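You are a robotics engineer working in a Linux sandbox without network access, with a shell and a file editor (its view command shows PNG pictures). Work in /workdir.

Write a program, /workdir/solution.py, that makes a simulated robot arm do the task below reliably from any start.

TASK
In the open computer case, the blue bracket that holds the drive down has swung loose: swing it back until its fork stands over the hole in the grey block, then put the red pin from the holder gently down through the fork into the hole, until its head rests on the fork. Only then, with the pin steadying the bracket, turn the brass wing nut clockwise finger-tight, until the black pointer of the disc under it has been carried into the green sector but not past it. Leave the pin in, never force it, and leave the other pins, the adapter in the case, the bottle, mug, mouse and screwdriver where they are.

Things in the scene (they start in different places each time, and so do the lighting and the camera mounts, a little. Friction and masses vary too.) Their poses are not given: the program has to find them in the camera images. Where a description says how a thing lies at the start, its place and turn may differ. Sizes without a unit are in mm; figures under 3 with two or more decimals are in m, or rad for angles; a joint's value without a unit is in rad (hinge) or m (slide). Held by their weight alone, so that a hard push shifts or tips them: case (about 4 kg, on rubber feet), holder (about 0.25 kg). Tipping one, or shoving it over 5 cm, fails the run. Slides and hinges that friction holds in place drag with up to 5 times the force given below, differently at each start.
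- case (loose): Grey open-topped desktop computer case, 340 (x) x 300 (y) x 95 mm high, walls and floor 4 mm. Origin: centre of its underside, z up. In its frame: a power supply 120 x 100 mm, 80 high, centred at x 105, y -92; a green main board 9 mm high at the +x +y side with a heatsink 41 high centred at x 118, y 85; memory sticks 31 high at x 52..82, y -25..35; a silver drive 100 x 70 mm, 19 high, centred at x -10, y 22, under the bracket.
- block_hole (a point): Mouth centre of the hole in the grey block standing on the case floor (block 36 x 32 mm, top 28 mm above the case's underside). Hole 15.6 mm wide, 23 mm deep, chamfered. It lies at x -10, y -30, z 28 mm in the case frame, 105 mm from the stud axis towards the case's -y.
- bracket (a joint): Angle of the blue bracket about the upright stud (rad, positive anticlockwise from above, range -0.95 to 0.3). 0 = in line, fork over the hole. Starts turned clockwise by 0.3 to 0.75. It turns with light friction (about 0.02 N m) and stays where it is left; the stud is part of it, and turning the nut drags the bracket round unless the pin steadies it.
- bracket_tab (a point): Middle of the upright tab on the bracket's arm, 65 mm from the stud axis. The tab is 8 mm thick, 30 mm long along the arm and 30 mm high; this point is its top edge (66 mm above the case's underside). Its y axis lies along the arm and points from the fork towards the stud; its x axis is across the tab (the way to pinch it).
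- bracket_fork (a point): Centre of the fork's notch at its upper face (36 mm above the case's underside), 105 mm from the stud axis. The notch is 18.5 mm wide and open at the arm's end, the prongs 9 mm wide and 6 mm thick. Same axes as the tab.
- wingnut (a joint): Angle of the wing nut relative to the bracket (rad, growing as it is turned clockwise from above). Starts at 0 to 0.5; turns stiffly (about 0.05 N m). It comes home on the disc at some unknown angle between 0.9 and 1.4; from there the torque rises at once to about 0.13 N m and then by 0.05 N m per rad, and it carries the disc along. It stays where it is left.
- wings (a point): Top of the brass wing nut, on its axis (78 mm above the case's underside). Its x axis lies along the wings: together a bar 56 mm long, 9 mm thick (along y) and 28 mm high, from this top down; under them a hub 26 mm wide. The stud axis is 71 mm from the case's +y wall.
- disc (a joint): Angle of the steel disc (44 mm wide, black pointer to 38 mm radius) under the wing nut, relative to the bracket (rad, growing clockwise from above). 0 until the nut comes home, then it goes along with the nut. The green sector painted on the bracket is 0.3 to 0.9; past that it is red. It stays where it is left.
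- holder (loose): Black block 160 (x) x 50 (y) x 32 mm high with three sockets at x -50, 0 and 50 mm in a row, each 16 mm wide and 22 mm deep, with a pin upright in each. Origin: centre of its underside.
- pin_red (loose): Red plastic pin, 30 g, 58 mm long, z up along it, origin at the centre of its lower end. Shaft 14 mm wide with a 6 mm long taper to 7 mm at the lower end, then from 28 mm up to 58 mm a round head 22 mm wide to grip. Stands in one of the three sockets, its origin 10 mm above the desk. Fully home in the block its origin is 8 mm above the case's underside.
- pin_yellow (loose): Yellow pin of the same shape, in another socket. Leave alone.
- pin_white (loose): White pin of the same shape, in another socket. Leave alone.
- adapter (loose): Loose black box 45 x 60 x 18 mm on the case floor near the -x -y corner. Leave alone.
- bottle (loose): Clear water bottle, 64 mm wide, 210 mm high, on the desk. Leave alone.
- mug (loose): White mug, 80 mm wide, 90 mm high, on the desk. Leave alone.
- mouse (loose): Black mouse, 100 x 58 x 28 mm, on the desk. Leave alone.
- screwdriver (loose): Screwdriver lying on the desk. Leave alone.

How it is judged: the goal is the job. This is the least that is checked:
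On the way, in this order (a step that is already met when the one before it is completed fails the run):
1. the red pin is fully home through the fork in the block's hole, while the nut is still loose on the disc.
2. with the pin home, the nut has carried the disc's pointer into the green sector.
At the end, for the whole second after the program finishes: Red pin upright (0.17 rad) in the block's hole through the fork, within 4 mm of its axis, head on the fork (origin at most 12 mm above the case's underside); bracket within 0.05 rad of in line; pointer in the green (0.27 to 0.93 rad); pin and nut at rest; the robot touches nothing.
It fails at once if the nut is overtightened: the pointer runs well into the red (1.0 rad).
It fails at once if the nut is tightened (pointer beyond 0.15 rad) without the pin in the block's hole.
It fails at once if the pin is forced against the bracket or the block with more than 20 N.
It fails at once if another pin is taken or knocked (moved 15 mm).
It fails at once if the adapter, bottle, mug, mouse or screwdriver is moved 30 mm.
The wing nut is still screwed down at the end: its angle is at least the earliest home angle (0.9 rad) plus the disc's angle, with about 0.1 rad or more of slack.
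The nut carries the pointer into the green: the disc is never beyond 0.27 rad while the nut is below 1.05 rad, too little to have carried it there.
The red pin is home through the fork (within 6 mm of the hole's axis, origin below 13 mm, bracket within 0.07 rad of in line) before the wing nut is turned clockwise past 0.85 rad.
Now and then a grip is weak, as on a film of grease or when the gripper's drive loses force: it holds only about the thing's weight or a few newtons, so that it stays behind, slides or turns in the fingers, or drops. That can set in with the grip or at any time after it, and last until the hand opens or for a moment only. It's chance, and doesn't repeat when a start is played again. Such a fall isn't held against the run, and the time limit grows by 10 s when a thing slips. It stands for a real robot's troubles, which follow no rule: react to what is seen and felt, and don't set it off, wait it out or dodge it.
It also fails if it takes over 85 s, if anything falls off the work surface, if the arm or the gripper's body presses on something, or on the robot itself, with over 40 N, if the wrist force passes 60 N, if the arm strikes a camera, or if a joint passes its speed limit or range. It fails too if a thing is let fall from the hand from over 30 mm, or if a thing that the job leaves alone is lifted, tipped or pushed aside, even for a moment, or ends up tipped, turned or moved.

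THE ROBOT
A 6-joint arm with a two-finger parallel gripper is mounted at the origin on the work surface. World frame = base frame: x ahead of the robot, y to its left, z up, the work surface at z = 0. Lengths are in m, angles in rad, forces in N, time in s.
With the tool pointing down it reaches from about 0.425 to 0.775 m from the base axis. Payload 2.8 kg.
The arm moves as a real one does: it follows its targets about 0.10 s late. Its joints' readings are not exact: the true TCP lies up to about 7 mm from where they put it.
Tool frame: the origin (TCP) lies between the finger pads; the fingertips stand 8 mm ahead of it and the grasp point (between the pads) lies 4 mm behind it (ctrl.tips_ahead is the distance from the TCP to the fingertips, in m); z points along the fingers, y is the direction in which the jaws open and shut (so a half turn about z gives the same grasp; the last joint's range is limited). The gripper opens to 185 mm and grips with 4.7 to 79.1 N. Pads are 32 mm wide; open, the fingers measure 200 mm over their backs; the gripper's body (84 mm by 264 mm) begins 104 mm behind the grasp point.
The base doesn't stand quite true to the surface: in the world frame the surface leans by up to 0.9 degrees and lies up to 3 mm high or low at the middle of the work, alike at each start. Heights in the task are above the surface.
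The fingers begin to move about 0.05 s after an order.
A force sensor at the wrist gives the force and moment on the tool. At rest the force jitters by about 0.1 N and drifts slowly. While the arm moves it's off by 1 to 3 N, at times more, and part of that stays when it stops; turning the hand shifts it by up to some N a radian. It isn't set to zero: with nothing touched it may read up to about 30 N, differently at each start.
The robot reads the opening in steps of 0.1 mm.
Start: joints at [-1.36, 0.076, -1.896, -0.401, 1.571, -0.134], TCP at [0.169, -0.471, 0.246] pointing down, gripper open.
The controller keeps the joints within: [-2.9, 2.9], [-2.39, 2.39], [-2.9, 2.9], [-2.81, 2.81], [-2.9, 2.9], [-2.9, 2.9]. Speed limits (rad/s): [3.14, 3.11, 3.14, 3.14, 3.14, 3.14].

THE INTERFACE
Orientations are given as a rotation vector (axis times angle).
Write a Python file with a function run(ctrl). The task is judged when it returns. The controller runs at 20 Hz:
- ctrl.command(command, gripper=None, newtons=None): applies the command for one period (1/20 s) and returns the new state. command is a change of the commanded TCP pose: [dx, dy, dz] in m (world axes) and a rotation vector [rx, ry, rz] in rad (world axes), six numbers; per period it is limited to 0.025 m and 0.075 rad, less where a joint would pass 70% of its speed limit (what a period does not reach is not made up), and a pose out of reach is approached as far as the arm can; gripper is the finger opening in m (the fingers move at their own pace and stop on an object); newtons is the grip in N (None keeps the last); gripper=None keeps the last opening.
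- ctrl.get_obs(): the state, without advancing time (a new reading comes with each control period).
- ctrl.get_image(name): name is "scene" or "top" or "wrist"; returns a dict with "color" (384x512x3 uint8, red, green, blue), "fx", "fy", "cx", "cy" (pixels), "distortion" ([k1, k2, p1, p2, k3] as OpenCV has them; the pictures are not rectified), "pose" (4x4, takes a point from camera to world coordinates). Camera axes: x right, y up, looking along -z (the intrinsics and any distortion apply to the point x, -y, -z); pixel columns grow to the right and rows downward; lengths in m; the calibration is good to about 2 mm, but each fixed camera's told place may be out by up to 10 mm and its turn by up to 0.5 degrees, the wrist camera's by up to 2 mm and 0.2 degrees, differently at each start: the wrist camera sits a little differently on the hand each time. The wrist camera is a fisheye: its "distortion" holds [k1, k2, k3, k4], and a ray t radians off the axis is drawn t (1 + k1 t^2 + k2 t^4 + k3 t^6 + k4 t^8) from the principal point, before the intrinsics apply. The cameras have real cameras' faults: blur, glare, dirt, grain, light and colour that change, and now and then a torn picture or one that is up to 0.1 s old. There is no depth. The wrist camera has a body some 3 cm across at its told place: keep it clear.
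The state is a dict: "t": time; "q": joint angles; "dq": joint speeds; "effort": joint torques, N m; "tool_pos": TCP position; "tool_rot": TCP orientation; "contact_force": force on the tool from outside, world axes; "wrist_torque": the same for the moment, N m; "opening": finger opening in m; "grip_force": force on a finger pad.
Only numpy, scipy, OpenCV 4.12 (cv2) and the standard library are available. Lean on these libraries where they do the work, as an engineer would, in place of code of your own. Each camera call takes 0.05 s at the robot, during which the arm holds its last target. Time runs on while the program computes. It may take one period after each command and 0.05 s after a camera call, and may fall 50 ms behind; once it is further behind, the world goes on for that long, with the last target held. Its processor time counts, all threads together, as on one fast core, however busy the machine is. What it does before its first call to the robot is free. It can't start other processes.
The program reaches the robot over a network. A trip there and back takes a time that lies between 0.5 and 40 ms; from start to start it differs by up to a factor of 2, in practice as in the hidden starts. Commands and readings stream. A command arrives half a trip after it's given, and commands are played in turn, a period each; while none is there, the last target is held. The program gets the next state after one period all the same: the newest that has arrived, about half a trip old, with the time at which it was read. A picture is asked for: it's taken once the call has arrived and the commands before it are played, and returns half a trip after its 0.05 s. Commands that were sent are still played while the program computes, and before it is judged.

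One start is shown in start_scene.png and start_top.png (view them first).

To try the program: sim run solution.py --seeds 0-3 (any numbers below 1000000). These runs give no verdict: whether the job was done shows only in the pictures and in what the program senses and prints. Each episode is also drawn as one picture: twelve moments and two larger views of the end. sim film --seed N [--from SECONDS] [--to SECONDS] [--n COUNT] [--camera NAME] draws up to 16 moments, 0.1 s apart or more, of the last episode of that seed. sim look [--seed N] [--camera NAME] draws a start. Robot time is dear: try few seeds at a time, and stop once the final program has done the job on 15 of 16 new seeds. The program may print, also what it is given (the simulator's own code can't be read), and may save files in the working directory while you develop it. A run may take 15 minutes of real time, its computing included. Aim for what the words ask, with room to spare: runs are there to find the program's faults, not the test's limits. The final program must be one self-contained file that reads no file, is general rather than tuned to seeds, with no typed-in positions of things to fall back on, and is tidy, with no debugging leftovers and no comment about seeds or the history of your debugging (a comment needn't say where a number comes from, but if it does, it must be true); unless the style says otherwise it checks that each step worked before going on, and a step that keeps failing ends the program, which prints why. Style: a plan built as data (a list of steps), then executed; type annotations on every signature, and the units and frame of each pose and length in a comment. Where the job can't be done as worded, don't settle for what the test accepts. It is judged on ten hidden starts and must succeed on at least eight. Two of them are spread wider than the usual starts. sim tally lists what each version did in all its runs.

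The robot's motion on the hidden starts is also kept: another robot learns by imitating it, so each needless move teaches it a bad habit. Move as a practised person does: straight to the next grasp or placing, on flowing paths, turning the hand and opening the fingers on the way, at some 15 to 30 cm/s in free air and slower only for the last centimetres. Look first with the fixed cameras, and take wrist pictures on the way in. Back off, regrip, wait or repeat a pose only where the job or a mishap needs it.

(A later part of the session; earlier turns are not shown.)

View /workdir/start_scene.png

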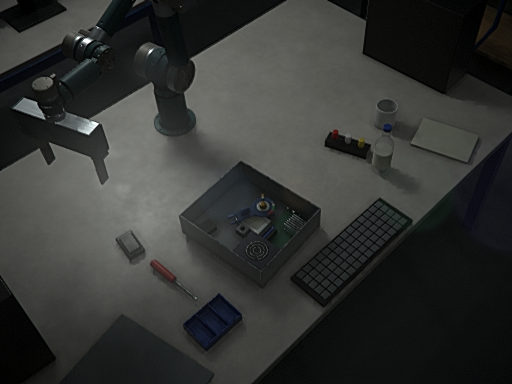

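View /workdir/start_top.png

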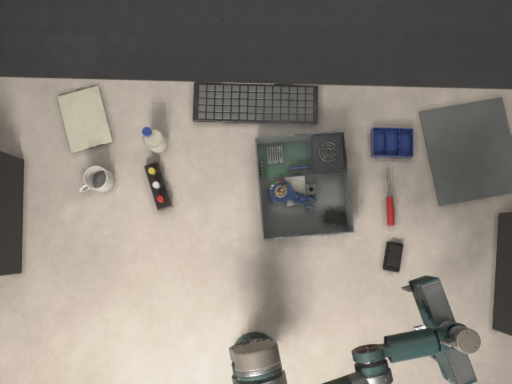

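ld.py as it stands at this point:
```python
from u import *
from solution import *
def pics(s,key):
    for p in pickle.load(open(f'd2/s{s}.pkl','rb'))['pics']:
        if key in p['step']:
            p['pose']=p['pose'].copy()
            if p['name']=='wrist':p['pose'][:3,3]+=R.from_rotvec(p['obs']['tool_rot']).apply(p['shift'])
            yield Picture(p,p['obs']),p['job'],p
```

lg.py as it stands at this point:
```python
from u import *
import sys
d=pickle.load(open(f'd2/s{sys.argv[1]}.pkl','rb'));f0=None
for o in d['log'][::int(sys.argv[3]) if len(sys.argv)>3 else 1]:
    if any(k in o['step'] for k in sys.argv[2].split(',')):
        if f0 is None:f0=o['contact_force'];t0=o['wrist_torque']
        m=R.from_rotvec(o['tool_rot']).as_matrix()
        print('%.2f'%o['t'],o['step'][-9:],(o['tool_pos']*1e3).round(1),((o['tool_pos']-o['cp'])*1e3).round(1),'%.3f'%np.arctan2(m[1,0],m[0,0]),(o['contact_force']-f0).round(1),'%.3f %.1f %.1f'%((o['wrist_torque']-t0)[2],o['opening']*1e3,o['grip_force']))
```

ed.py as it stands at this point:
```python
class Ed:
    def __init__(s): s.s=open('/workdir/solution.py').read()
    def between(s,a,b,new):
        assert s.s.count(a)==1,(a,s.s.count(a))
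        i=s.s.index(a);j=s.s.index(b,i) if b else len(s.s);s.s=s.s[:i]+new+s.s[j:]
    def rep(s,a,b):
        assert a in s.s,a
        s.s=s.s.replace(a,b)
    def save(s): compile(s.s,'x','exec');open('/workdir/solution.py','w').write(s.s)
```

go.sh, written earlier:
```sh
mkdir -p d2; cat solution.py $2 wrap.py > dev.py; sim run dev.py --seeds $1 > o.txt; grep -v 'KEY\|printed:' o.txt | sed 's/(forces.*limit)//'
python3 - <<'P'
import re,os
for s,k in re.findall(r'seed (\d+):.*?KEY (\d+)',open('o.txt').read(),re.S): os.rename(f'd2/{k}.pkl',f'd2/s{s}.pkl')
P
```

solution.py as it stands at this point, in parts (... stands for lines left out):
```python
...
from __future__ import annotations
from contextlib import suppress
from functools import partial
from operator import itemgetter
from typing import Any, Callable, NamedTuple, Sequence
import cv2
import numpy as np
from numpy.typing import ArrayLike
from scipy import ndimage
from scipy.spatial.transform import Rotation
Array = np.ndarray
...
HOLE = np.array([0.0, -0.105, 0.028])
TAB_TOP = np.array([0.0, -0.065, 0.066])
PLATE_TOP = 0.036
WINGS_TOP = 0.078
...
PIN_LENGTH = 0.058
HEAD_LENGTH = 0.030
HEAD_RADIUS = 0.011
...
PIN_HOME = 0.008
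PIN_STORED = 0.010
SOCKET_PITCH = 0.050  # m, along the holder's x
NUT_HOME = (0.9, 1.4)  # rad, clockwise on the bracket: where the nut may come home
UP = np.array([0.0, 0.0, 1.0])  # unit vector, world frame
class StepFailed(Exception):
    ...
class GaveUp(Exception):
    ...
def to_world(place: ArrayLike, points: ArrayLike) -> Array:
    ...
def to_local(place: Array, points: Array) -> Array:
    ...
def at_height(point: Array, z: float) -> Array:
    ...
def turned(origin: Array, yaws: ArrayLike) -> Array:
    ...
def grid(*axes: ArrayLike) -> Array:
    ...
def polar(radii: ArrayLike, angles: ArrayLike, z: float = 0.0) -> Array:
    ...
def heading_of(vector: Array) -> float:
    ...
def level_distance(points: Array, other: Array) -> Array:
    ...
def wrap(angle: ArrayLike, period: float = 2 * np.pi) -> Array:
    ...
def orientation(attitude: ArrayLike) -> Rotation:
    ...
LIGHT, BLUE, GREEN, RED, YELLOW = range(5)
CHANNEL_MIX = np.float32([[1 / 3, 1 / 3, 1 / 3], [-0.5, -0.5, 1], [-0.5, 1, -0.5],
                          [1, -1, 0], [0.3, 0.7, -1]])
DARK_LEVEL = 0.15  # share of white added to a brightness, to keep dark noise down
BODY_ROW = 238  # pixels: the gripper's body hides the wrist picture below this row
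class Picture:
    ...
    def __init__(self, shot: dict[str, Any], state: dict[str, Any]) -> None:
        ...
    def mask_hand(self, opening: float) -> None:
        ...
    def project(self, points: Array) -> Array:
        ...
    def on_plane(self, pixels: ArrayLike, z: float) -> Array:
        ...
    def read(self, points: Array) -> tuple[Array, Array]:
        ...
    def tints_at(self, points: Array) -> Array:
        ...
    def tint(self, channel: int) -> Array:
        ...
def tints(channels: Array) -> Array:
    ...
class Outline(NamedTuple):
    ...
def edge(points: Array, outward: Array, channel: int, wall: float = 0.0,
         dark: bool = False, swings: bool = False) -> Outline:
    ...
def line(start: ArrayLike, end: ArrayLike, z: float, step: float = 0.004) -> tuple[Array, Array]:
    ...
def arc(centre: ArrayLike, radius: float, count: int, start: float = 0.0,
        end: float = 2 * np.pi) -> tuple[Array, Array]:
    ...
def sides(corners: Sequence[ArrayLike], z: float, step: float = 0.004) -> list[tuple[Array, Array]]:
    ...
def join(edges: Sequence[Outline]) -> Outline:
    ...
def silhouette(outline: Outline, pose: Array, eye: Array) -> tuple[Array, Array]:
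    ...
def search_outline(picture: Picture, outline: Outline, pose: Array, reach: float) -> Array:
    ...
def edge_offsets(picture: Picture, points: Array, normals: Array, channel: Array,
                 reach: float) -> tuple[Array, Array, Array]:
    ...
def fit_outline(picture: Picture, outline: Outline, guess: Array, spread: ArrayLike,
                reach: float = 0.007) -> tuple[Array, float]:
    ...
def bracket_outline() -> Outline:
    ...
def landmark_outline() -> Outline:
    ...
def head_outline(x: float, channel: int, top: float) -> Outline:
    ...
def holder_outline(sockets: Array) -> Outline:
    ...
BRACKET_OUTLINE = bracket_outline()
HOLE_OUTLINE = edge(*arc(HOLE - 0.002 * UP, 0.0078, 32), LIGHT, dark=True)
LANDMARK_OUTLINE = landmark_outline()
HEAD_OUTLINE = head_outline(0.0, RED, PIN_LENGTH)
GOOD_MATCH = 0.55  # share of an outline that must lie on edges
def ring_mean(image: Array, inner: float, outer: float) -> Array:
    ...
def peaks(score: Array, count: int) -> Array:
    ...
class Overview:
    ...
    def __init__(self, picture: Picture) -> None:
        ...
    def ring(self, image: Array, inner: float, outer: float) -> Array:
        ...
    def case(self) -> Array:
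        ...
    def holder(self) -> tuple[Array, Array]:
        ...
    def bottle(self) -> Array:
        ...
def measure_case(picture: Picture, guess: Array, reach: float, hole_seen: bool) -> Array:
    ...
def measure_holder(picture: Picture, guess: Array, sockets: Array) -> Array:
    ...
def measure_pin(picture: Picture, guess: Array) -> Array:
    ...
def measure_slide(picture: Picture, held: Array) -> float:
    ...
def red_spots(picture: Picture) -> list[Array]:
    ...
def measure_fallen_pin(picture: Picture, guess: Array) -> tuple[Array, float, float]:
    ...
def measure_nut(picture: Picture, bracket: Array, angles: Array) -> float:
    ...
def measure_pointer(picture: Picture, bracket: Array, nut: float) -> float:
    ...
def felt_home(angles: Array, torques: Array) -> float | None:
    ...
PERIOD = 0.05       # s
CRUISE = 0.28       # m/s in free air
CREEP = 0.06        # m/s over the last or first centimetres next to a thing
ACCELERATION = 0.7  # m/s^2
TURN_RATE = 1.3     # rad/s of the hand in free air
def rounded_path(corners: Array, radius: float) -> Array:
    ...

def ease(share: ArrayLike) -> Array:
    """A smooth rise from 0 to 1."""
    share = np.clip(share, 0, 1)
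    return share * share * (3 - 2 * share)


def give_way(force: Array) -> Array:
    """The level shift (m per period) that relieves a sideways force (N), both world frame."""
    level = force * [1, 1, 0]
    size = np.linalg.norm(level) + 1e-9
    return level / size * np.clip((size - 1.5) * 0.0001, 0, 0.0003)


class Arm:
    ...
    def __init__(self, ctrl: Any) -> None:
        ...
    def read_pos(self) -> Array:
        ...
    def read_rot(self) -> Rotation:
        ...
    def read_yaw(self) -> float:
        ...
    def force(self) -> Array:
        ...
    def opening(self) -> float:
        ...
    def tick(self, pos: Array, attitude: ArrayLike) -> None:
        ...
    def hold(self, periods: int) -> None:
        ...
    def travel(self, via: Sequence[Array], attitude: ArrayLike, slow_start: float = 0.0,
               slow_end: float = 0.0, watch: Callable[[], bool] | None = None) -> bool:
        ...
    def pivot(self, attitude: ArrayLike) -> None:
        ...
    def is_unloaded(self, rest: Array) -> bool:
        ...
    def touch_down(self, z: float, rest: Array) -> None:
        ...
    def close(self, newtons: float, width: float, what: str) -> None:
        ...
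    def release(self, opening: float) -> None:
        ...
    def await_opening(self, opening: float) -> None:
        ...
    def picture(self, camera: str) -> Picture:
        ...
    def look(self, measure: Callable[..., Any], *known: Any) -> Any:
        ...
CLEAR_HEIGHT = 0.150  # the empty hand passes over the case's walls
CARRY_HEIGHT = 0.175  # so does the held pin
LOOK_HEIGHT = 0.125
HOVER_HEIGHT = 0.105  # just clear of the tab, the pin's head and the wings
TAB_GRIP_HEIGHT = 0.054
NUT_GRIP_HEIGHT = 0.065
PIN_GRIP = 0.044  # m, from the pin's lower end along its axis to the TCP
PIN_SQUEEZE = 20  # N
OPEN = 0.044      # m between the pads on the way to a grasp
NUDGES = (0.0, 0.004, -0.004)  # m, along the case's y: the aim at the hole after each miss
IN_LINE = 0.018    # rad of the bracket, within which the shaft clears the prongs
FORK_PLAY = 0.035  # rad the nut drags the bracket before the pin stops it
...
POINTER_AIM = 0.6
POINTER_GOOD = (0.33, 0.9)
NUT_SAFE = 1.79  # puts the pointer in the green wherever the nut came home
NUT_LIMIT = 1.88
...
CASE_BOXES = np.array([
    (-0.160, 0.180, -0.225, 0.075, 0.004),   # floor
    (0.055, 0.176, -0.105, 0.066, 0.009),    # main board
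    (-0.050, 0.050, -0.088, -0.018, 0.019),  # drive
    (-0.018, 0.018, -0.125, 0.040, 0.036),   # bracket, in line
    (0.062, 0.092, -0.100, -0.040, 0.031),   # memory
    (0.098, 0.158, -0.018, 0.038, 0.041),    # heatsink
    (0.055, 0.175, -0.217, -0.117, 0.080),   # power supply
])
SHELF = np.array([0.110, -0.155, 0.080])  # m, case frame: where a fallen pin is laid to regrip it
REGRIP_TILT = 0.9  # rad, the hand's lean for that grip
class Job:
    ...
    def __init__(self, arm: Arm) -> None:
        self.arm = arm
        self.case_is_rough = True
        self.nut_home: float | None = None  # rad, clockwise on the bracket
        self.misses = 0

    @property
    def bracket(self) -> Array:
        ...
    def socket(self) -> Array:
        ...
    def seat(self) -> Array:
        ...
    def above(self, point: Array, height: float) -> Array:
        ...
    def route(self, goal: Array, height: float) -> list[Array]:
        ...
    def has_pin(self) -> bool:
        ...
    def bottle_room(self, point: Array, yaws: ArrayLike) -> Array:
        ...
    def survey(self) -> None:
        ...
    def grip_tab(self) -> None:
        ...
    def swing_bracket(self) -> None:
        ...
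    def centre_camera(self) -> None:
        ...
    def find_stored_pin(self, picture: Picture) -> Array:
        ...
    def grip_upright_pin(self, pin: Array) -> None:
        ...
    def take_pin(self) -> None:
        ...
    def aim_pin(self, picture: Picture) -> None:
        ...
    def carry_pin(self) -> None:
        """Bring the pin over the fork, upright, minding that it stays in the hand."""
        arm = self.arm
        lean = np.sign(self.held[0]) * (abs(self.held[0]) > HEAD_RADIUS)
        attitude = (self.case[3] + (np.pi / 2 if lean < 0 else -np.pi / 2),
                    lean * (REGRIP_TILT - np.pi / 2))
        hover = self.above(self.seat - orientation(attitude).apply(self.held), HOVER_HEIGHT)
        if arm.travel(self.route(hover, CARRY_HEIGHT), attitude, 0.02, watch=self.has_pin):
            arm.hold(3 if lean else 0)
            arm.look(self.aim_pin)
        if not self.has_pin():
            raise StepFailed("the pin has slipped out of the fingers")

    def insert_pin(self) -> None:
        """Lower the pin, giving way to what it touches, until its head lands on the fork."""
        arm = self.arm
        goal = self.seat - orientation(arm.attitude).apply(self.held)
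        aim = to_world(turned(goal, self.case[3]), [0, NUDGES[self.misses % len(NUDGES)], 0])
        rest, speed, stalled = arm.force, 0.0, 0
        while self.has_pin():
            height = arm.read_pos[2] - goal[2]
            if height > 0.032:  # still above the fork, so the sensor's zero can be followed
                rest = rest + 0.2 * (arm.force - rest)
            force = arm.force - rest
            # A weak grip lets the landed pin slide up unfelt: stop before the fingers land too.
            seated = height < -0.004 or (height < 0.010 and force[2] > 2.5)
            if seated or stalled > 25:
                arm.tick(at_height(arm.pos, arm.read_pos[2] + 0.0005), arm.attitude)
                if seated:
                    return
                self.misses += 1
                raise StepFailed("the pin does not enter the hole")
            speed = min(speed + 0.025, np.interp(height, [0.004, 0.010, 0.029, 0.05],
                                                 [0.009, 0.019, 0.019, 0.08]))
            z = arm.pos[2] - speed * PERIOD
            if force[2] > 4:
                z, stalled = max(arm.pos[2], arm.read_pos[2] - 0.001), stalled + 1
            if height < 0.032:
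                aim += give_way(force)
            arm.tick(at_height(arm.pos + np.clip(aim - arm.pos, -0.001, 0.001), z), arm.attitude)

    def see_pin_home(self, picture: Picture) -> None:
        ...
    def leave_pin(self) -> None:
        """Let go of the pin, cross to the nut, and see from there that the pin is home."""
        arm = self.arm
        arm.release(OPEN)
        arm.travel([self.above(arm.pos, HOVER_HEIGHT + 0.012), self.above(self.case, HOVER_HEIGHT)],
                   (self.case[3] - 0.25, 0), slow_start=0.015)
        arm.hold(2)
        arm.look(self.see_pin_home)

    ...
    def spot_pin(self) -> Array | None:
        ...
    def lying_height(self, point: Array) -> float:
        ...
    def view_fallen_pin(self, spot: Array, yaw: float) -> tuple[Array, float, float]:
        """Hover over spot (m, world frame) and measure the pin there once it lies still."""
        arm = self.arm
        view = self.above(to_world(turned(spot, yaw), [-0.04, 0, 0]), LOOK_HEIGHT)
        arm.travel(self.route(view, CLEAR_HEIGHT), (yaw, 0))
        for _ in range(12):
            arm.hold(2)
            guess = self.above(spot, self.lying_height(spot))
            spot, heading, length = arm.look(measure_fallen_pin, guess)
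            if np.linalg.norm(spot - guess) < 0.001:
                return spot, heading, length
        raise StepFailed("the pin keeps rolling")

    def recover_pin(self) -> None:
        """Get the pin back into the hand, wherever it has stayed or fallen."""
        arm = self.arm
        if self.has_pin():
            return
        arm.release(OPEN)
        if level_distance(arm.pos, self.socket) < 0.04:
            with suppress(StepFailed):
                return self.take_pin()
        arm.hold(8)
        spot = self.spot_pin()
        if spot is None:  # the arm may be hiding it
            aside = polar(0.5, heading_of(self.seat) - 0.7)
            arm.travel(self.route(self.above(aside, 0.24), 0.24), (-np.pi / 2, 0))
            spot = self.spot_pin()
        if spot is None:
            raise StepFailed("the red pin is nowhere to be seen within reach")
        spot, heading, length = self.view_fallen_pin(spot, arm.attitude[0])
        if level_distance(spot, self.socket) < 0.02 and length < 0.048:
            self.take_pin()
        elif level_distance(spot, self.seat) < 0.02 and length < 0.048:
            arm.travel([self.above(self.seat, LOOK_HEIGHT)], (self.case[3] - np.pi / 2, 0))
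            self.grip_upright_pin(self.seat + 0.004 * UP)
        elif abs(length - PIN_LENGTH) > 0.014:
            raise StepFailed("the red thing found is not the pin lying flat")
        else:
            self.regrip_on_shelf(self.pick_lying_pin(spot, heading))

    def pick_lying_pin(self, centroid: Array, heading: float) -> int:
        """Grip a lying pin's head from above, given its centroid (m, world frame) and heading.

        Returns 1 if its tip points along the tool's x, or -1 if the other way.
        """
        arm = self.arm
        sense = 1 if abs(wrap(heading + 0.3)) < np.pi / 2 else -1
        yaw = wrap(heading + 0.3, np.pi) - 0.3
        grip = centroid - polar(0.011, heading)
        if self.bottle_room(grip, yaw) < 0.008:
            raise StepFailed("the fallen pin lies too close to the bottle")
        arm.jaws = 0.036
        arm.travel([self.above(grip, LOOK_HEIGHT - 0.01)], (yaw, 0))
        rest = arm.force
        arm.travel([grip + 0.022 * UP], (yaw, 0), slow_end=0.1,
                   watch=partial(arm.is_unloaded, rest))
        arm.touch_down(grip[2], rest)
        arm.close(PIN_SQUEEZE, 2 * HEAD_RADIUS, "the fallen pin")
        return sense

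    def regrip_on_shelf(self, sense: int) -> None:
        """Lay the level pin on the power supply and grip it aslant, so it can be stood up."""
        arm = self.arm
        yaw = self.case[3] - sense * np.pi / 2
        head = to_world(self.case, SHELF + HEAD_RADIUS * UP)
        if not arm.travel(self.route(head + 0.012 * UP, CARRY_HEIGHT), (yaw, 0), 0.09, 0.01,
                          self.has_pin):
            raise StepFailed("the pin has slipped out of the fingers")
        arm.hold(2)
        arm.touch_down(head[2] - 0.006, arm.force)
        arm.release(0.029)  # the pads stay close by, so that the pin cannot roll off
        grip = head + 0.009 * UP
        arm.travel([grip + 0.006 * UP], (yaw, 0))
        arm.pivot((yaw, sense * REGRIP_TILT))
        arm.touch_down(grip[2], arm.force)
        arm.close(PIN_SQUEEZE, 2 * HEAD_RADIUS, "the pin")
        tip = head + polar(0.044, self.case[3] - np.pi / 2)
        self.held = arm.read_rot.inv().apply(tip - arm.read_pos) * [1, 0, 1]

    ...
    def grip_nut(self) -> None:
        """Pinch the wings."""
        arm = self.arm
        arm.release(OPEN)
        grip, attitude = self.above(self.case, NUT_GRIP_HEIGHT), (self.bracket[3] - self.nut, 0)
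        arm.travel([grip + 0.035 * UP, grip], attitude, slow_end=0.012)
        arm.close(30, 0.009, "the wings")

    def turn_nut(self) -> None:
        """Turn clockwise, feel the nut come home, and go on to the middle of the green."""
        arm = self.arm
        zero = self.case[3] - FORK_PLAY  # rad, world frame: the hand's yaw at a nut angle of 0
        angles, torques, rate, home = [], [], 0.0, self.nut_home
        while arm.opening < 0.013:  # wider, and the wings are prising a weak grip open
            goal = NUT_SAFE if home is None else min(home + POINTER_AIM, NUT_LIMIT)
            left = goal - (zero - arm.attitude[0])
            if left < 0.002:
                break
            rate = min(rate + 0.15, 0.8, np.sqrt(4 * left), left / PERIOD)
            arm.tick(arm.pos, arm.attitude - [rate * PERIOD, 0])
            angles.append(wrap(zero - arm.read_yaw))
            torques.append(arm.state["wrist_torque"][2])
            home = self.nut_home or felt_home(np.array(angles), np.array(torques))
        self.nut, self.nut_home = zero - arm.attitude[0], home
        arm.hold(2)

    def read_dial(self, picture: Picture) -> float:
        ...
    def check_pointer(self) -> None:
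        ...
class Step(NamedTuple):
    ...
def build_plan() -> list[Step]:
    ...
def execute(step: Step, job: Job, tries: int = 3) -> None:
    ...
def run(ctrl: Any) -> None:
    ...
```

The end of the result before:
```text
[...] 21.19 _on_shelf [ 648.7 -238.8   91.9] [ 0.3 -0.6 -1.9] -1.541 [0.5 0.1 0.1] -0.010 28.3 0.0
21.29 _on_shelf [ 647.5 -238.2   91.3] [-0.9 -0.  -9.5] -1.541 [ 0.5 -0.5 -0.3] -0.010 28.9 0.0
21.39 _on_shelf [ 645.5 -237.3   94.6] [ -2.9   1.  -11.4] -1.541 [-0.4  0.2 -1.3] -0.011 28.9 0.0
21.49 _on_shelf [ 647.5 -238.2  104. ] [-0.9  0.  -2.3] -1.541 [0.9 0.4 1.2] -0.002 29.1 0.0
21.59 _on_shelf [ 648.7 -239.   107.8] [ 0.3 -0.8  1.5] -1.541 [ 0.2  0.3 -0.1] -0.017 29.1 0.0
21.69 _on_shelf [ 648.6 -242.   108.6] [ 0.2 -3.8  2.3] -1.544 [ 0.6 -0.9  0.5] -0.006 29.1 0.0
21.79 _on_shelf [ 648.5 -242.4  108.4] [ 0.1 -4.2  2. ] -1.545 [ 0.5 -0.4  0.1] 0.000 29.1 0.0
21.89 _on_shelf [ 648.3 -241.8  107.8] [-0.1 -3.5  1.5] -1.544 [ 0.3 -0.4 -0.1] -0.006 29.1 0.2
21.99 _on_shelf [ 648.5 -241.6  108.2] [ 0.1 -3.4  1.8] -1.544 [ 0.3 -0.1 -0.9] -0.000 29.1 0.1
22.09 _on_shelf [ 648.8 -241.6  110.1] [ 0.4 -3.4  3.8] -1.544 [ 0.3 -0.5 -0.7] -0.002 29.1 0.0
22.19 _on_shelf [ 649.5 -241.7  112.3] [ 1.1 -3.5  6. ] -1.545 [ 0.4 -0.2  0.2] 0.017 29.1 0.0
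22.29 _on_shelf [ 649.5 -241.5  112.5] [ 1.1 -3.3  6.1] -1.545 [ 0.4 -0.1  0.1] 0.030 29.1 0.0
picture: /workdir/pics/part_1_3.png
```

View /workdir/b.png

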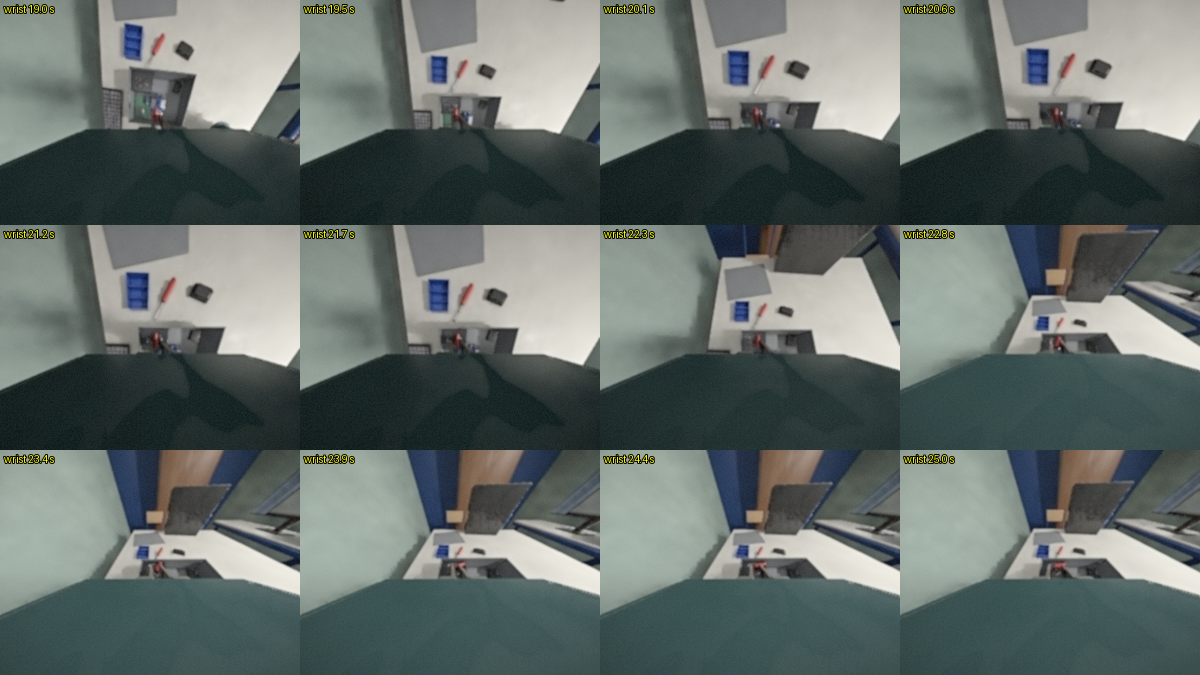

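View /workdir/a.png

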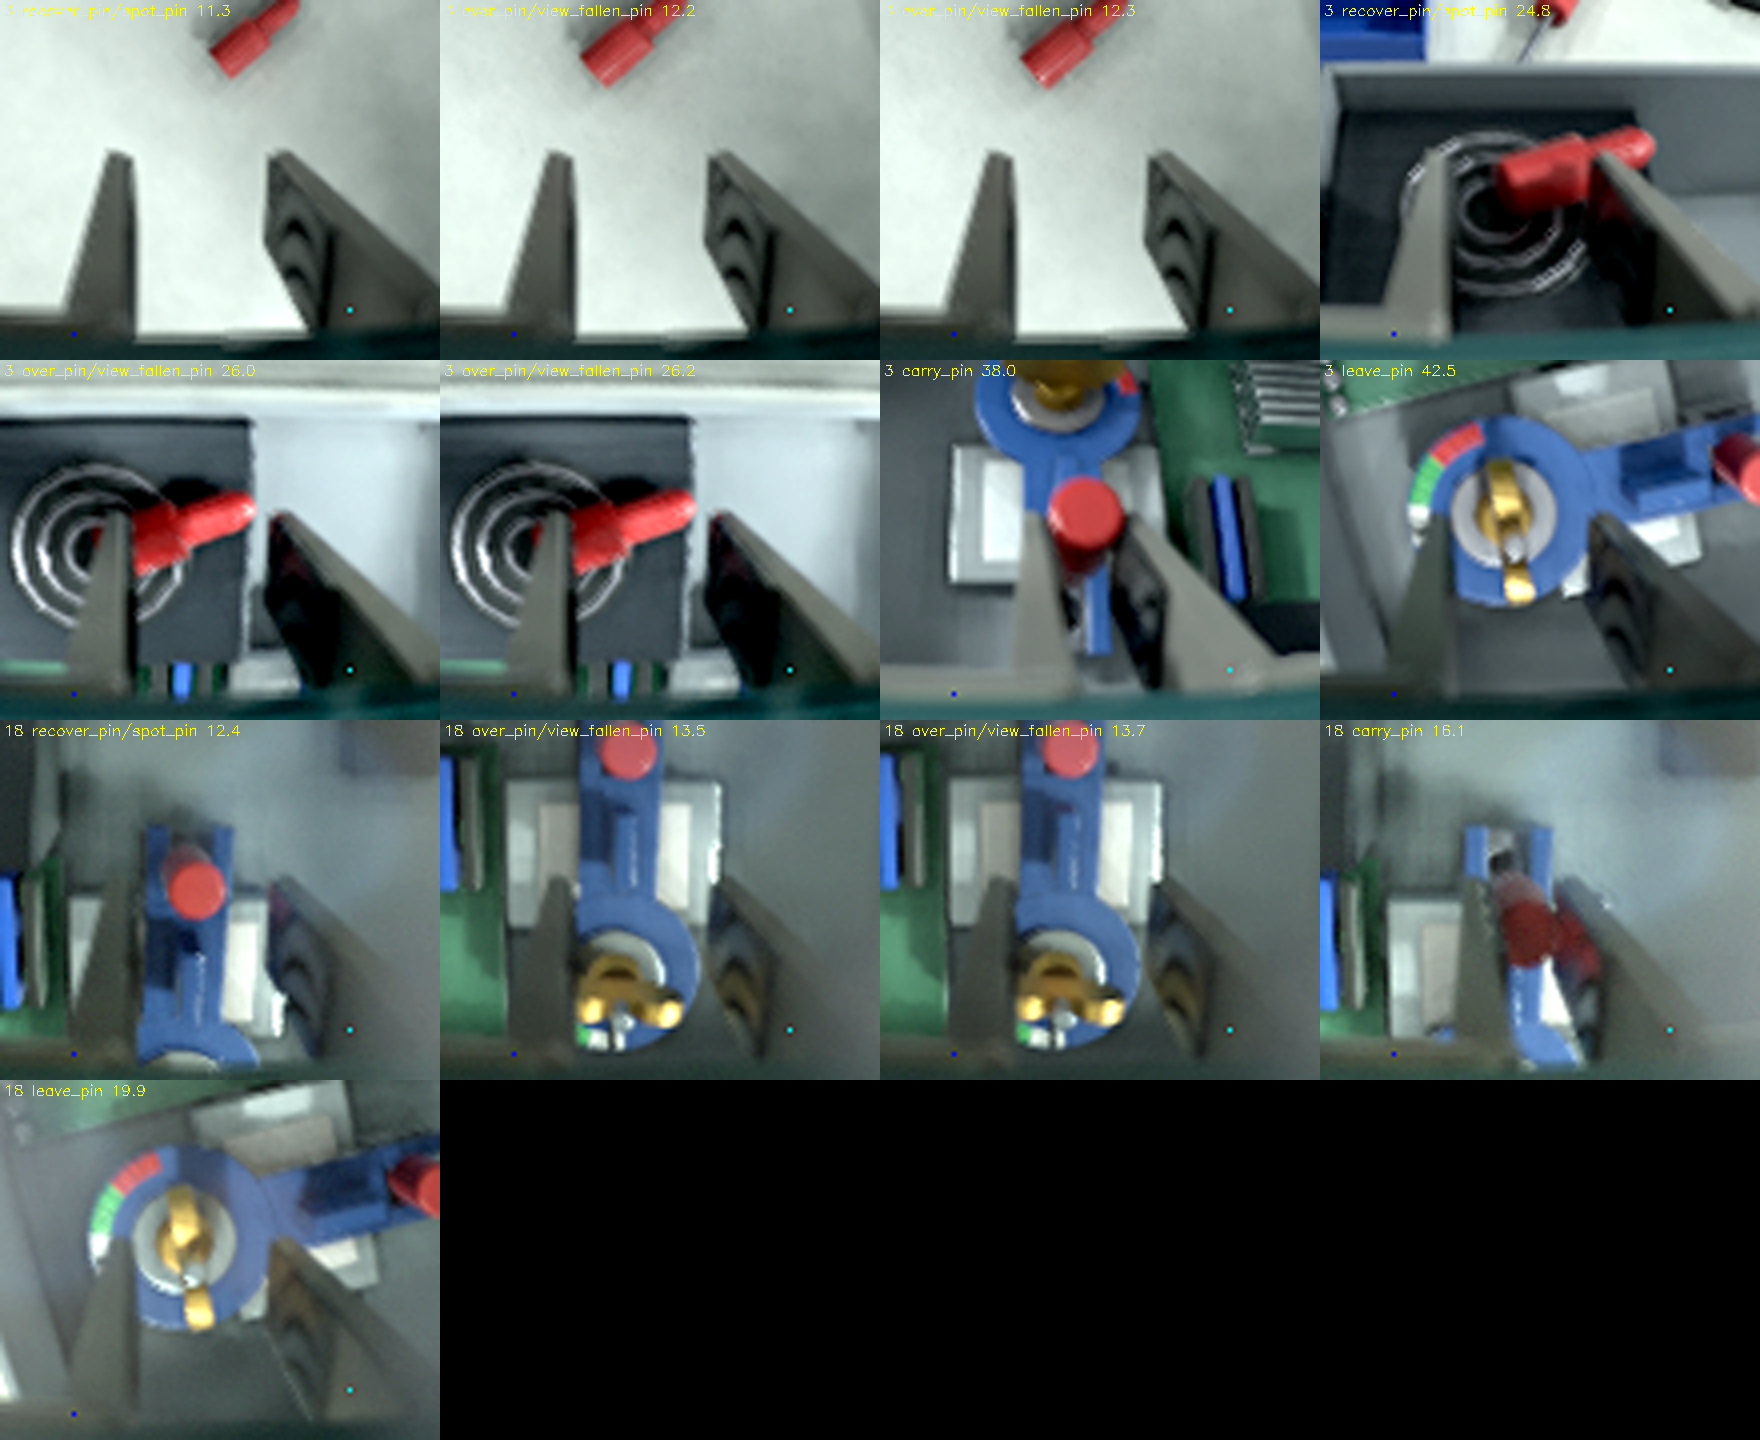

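```bash
cd /workdir; python3 - <<'E'
from ld import *
for s in (4,5,6,9,10,11,12,13,14,15,16,17,18):
    sw=next(pics(s,'_pin'))[1]['case'];P,j,p=next(pics(s,'leave' if s>6 else 'grip_nut'));c=measure_case(P,sw,.006,False)
    lg=[o for o in pickle.load(open(f'd2/s{s}.pkl','rb'))['log']];k=max(i for i,o in enumerate(lg) if o['grip_force']>20)
    tl=[o for o in lg if 'turn' in o['step']]
    print(s,P.tool_rot.inv().apply((c-sw)[:3])*1e3,(lg[k]['contact_force']-lg[k+4]['contact_force']).round(1),(tl[35]['contact_force']-tl[0]['contact_force']).round(1),(tl[0]['tool_pos']-c[:3])*1e3)
E
python3 lg.py 3 shelf | awk '$1>22.9 && $1<23.9 || $1>34.6' | awk 'NR%2'
```

```text
4 [0.0038 0.117  1.6296] [ 5.8 -2.7 -8.7] [ 2.9  2.  -3. ] [-0.3758 -0.1853 65.1947]
5 [ 0.6421 -0.9992  1.4325] [-3.5 -4.5 12.8] [-3.5 -4.8 13.8] [ 0.3653 -0.6168 65.6131]
6 [-1.1781  0.8523  1.9134] [-5.4  1.  11.6] [-0.9  3.3 16.4] [ 0.3056  0.0371 66.4518]
9 [-0.3757  0.3385  1.5504] [ 9.5  4.3 -8.7] [ 9.7 -0.1 -6.9] [-0.0062 -0.2712 65.4745]
10 [-1.7018  1.6502  1.7736] [ 8.1  2.3 -7.7] [10.   4.3 -8.9] [ 0.0286  0.0279 65.5275]
11 [-2.1787  2.3888  1.2401] [ 7.7  1.  -6.6] [ 4.3  2.7 -6.7] [ 0.0051 -0.5885 65.5435]
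12 [-0.8671 -0.3037  1.1511] [ 2.1 -1.  -1.3] [-0.3  2.2 -0.6] [ 0.2242 -0.671  66.1062]
13 [-0.3604  0.8261  1.0069] [-9.1 -0.6 13.8] [-9.7  1.4 10.9] [ 0.5943 -0.5281 65.8871]
14 [-1.5905  1.1622  1.4753] [ 7.9  2.7 -6.2] [ 8.3  4.1 -6.6] [ 0.1924 -0.4685 65.9651]
15 [-2.6315 -0.1941  1.9651] [-0.6 -4.2  3. ] [ 9.7 -0.7 -5.4] [ 0.2366 -1.3865 65.7652]
16 [-1.4359  1.9125  1.3857] [-2.7 -0.8 -5.9] [ 2.1 -1.1 -5.1] [ 0.5676 -0.1467 65.8923]
17 [ 0.2601 -0.8968  1.6562] [-22.3   1.6  21.4] [-8.3 -0.2  8. ] [ 0.269  -0.3494 66.1935]
18 [-1.9759  2.0715  1.8645] [ 7.8  1.  -7.8] [ 9.6  5.  -8.3] [-0.1769 -0.3221 65.4098]
22.94 _on_shelf [ 649.5 -240.3  110.8] [ 1.1 -2.1  4.5] -1.546 [ 0.6 -0.2 -0.1] 0.033 29.1 0.1
23.04 _on_shelf [ 649.4 -240.2  110.5] [ 1.  -2.   4.1] -1.546 [ 0.9 -0.2 -0.6] 0.044 29.1 0.1
23.14 _on_shelf [ 649.1 -240.   109.9] [ 0.7 -1.8  3.6] -1.545 [ 0.3 -0.2 -0.7] 0.037 29.1 0.1
23.24 _on_shelf [ 649.  -239.6  108.9] [ 0.6 -1.4  2.5] -1.544 [ 0.5  0.2 -1. ] 0.026 29.1 0.0
23.34 _on_shelf [ 649.  -239.5  108.7] [ 0.6 -1.3  2.4] -1.545 [ 0.8 -0.6 -0.7] 0.052 29.1 0.0
23.44 _on_shelf [ 649.  -239.4  108.7] [ 0.6 -1.2  4.3] -1.545 [ 0.7 -0.5 -0.5] 0.046 29.1 0.0
23.54 _on_shelf [ 648.7 -239.2  106.7] [ 0.3 -1.   4.4] -1.544 [ 0.6 -0.4 -0.7] 0.020 29.1 0.1
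23.64 _on_shelf [ 648.4 -238.9  103.6] [-0.  -0.7  3.3] -1.542 [ 0.6 -0.2 -0.6] 0.035 29.1 0.1
23.74 _on_shelf [ 648.  -238.7  101. ] [-0.4 -0.5  0.7] -1.539 [ 0.2 -0.1 -0.8] 0.008 29.1 0.1
23.84 _on_shelf [ 647.9 -238.6  100.2] [-0.5 -0.4 -0.1] -1.539 [ 0.  -0.3 -0.6] 0.019 27.6 0.0
34.62 _on_shelf [ 650.3 -238.5  111.3] [ 1.9 -0.2  5. ] 1.599 [-2.2 -1.7  0.3] -0.074 29.1 0.0
34.72 _on_shelf [ 650.2 -238.3  111. ] [ 1.8 -0.1  4.7] 1.599 [-2.5 -1.5  0.4] -0.073 29.1 0.0
34.82 _on_shelf [ 650.2 -238.2  110.7] [1.8 0.  4.4] 1.599 [-2.6 -1.2  0.7] -0.078 29.1 0.1
34.92 _on_shelf [ 650.2 -238.1  110.4] [1.8 0.1 4.1] 1.599 [-2.6 -1.4  0.7] -0.092 29.1 0.1
35.02 _on_shelf [ 649.9 -238.   109.8] [1.5 0.2 3.5] 1.599 [-3.1 -1.2  0.4] -0.088 29.1 0.1
35.12 _on_shelf [ 649.5 -238.1  108.8] [1.1 0.1 2.5] 1.600 [-2.9 -1.4  0.5] -0.067 29.1 0.1
35.22 _on_shelf [ 649.4 -238.5  108.7] [ 1.  -0.3  2.4] 1.598 [-2.7 -1.5  0.5] -0.046 29.1 0.0
35.32 _on_shelf [ 649.2 -238.6  108.6] [ 0.8 -0.4  4.3] 1.598 [-2.8 -1.6  1.1] -0.052 29.1 0.0
35.42 _on_shelf [ 649.  -238.6  106.6] [ 0.6 -0.3  4.3] 1.598 [-2.9 -1.5  1. ] -0.057 29.1 0.0
35.52 _on_shelf [ 648.5 -238.5  103.6] [ 0.1 -0.3  3.2] 1.601 [-3.  -1.4  0.3] -0.041 29.1 0.0
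35.62 _on_shelf [ 648.1 -238.4  100.9] [-0.3 -0.2  0.6] 1.603 [-2.7 -1.8 -0.1] -0.063 29.1 0.0
35.72 _on_shelf [ 648.  -238.4  100.2] [-0.4 -0.2 -0.2] 1.603 [-2.8 -1.6  0.8] -0.117 27.6 0.1
35.82 _on_shelf [ 648.  -238.4  100.2] [-0.4 -0.2 -0.1] 1.603 [-2.5 -1.8  0.8] -0.071 21.2 20.0
```

```bash
cd /workdir; python3 - <<'E'
from ed import Ed
e=Ed()
e.between("def give_way","class Arm",'''def give_way(force: Array, slack: float) -> Array:
    """The level shift (m per period) that relieves a sideways force beyond slack (N, world frame)."""
    level = force * [1, 1, 0]
    size = np.linalg.norm(level) + 1e-9
    return level / size * np.clip((size / slack - 1) * 0.00015, 0, 0.0003)


''')
e.rep("aim += give_way(force)","aim += give_way(force, 1.5)")
e.rep("            arm.tick(arm.pos, arm.attitude - [rate * PERIOD, 0])\n","            shift = np.clip(arm.pos + give_way(arm.force - rest, 6.0) - centre, -0.003, 0.003)\n            arm.tick(centre + shift, arm.attitude - [rate * PERIOD, 0])\n")
e.rep("        while arm.opening < 0.013:","        centre, rest = arm.pos, arm.force\n        while arm.opening < 0.013:")
e.rep('arm.close(30, 0.009','arm.close(25, 0.009')
e.rep('''        grip = head + 0.009 * UP
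        arm.travel([grip + 0.006 * UP], (yaw, 0))''','''        arm.travel([head + 0.010 * UP], (yaw, 0))''')
e.rep("arm.touch_down(grip[2], arm.force)","arm.touch_down(head[2] + 0.004, arm.force)")
e.between("        view = self.above(to_world(turned(spot","        for _ in range(12)",'''        view = self.above(spot - polar(0.05, yaw), CARRY_HEIGHT)
        arm.travel(self.route(view, CARRY_HEIGHT), (yaw, 0))
''')
e.rep('''            arm.travel([self.above(self.seat, LOOK_HEIGHT)], (self.case[3] - np.pi / 2, 0))
            self.grip_upright_pin(self.seat + 0.004 * UP)
''','''            self.pin_fell_in = not self.pin_was_left
            if self.pin_was_left:  # and was not home, so it has to be put in again
                arm.travel([self.above(self.seat, LOOK_HEIGHT)], (self.case[3] - np.pi / 2, 0))
                self.grip_upright_pin(self.seat + 0.003 * UP)
''')
e.rep("        self.misses = 0\n","        self.misses = 0\n        self.pin_fell_in = False\n        self.pin_was_left = False\n")
e.rep("        lean = np.sign(self.held[0])","        if self.pin_fell_in:\n            return\n        lean = np.sign(self.held[0])")
e.rep('''the pin is home."""
        arm = self.arm
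''','''the pin is home."""
        arm = self.arm
        self.pin_fell_in, self.pin_was_left = False, True
''')
e.rep('''        arm.travel([self.above(grip, LOOK_HEIGHT - 0.01)], (yaw, 0))
        rest = arm.force''','''        arm.travel([self.above(grip, LOOK_HEIGHT)], (yaw, 0))
        arm.hold(3)
        rest = arm.force''')
e.save()
E
mk(){ cat > $1 <<E

_n=[0]
def _fault(s,g,n):
    if s.step=='carry_pin' and _n[0]==0:
        j=s.job;p=j.arm.read_pos
        if $2: _n[0]=1;print('INJECT',p,j.arm.state['t'])
    if 0<_n[0]<=$3: _n[0]+=1;return $4,n
    return g,n
E
}
mk fc.py "level_distance(p,j.seat)<.11" 4 .0245; mk fd.py "p[2]>j.socket[2]+.053" 3 .0228
cat > fe.py <<'E'

NUDGES=(0.008,0.003,0)
E
bash go.sh 19 fb.py; bash go.sh 20-21 fc.py; bash go.sh 17 fd.py; bash go.sh 22 fe.py
```

```text
seed 19: ran (37.22 s, 0.1 s of it while the program computed)
  peaks : {'wrist_N': 12.81, 'joint_speed': 0.55}
    swing -0.005 shift 0.6 z -0.7 | INJECT [0.4674 0.3407 0.18  ] 10.1
    Trying again to carry the pin to the fork: the pin has slipped out of the fingers
    spot_pin [0.4677 0.2022 0.02  ] t 11.3333
    view_fallen_pin (array([0.4642, 0.2189, 0.0103]), 1.5662852704414, 0.05402200576620628) t 12.3333
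    slide -4 [-23.   0.  37.] | seat [ 2.6 -2.   2.9] | pin 1.1 nut0 0.20 | tilt 5.2 br -0.037 nut 1.82 hand 1.84 home 1.24 ptr 0.56
    Done: the pin is home and the pointer is in the green.
    pics 11
1 run
seed 20: ran (37.75 s, 0.07 s of it while the program computed)
  peaks : {'wrist_N': 13.66, 'joint_speed': 0.55}
    swing -0.005 shift -0.6 z -0.2 | INJECT [ 0.515  -0.0566  0.1785] 11.0083
    Trying again to carry the pin to the fork: the pin has slipped out of the fingers
    spot_pin [ 0.4352 -0.174   0.02  ] t 12.2417
    view_fallen_pin (array([ 0.4312, -0.1696,  0.0148]), 2.9616779963921025, 0.05795923195382004) t 13.6
    slide -2 [-23.   0.  37.] | seat [ 1.9 -1.5  4.8] | pin 1.5 nut0 0.13 | tilt 5.4 br -0.037 nut 1.84 hand 1.87 home 1.46 ptr 0.36
    Done: the pin is home and the pointer is in the green.
    pics 11
seed 21: ran (37.78 s, 0.23 s of it while the program computed)
  peaks : {'wrist_N': 12.86, 'joint_speed': 0.57}
    swing -0.012 shift -0.7 z -0.7 | INJECT [ 0.5426 -0.0115  0.1781] 10.825
    Trying again to carry the pin to the fork: the pin has slipped out of the fingers
    spot_pin [ 0.4442 -0.0616  0.02  ] t 12.05
    view_fallen_pin (array([ 0.4436, -0.0471,  0.0143]), 1.7417421234417263, 0.05756536368930823) t 13.5083
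    slide 0 [-23.  -0.  37.] | seat [ 3.2 -1.1  5. ] | pin 1.1 nut0 0.44 | tilt 5.3 br -0.039 nut 1.68 hand 1.74 home 1.14 ptr 0.58
    Done: the pin is home and the pointer is in the green.
    pics 11
2 run
seed 17: ran (25.17 s, 0.05 s of it while the program computed)
  peaks : {'wrist_N': 26.54, 'joint_speed': 0.41}
    swing -0.016 shift -0.3 z 1.0 | INJECT [0.3712 0.2404 0.0616] 9.0917
    Trying again to carry the pin to the fork: the pin has slipped out of the fingers
    slide 0 [ 0.  0. 50.] | seat [ 0.1 -0.5 -4.6] | pin 1.2 nut0 -0.01 | tilt 5.5 br -0.038 nut 1.87 hand 1.88 home 1.36 ptr 0.48
    Done: the pin is home and the pointer is in the green.
    pics 9
1 run
seed 22: ran (21.53 s, 0.12 s of it while the program computed)
  peaks : {'wrist_N': 12.69, 'joint_speed': 0.45}
    swing 0.006 shift -0.8 z -1.8 | slide 3 [ 0. -0. 76.] | seat [-0.4  7.4 -4.7] | pin 0.7 nut0 0.25 | tilt 5.5 br -0.039 nut 1.76 hand 1.78 home 1.18 ptr 0.55
    Done: the pin is home and the pointer is in the green.
    pics 8
1 run
```

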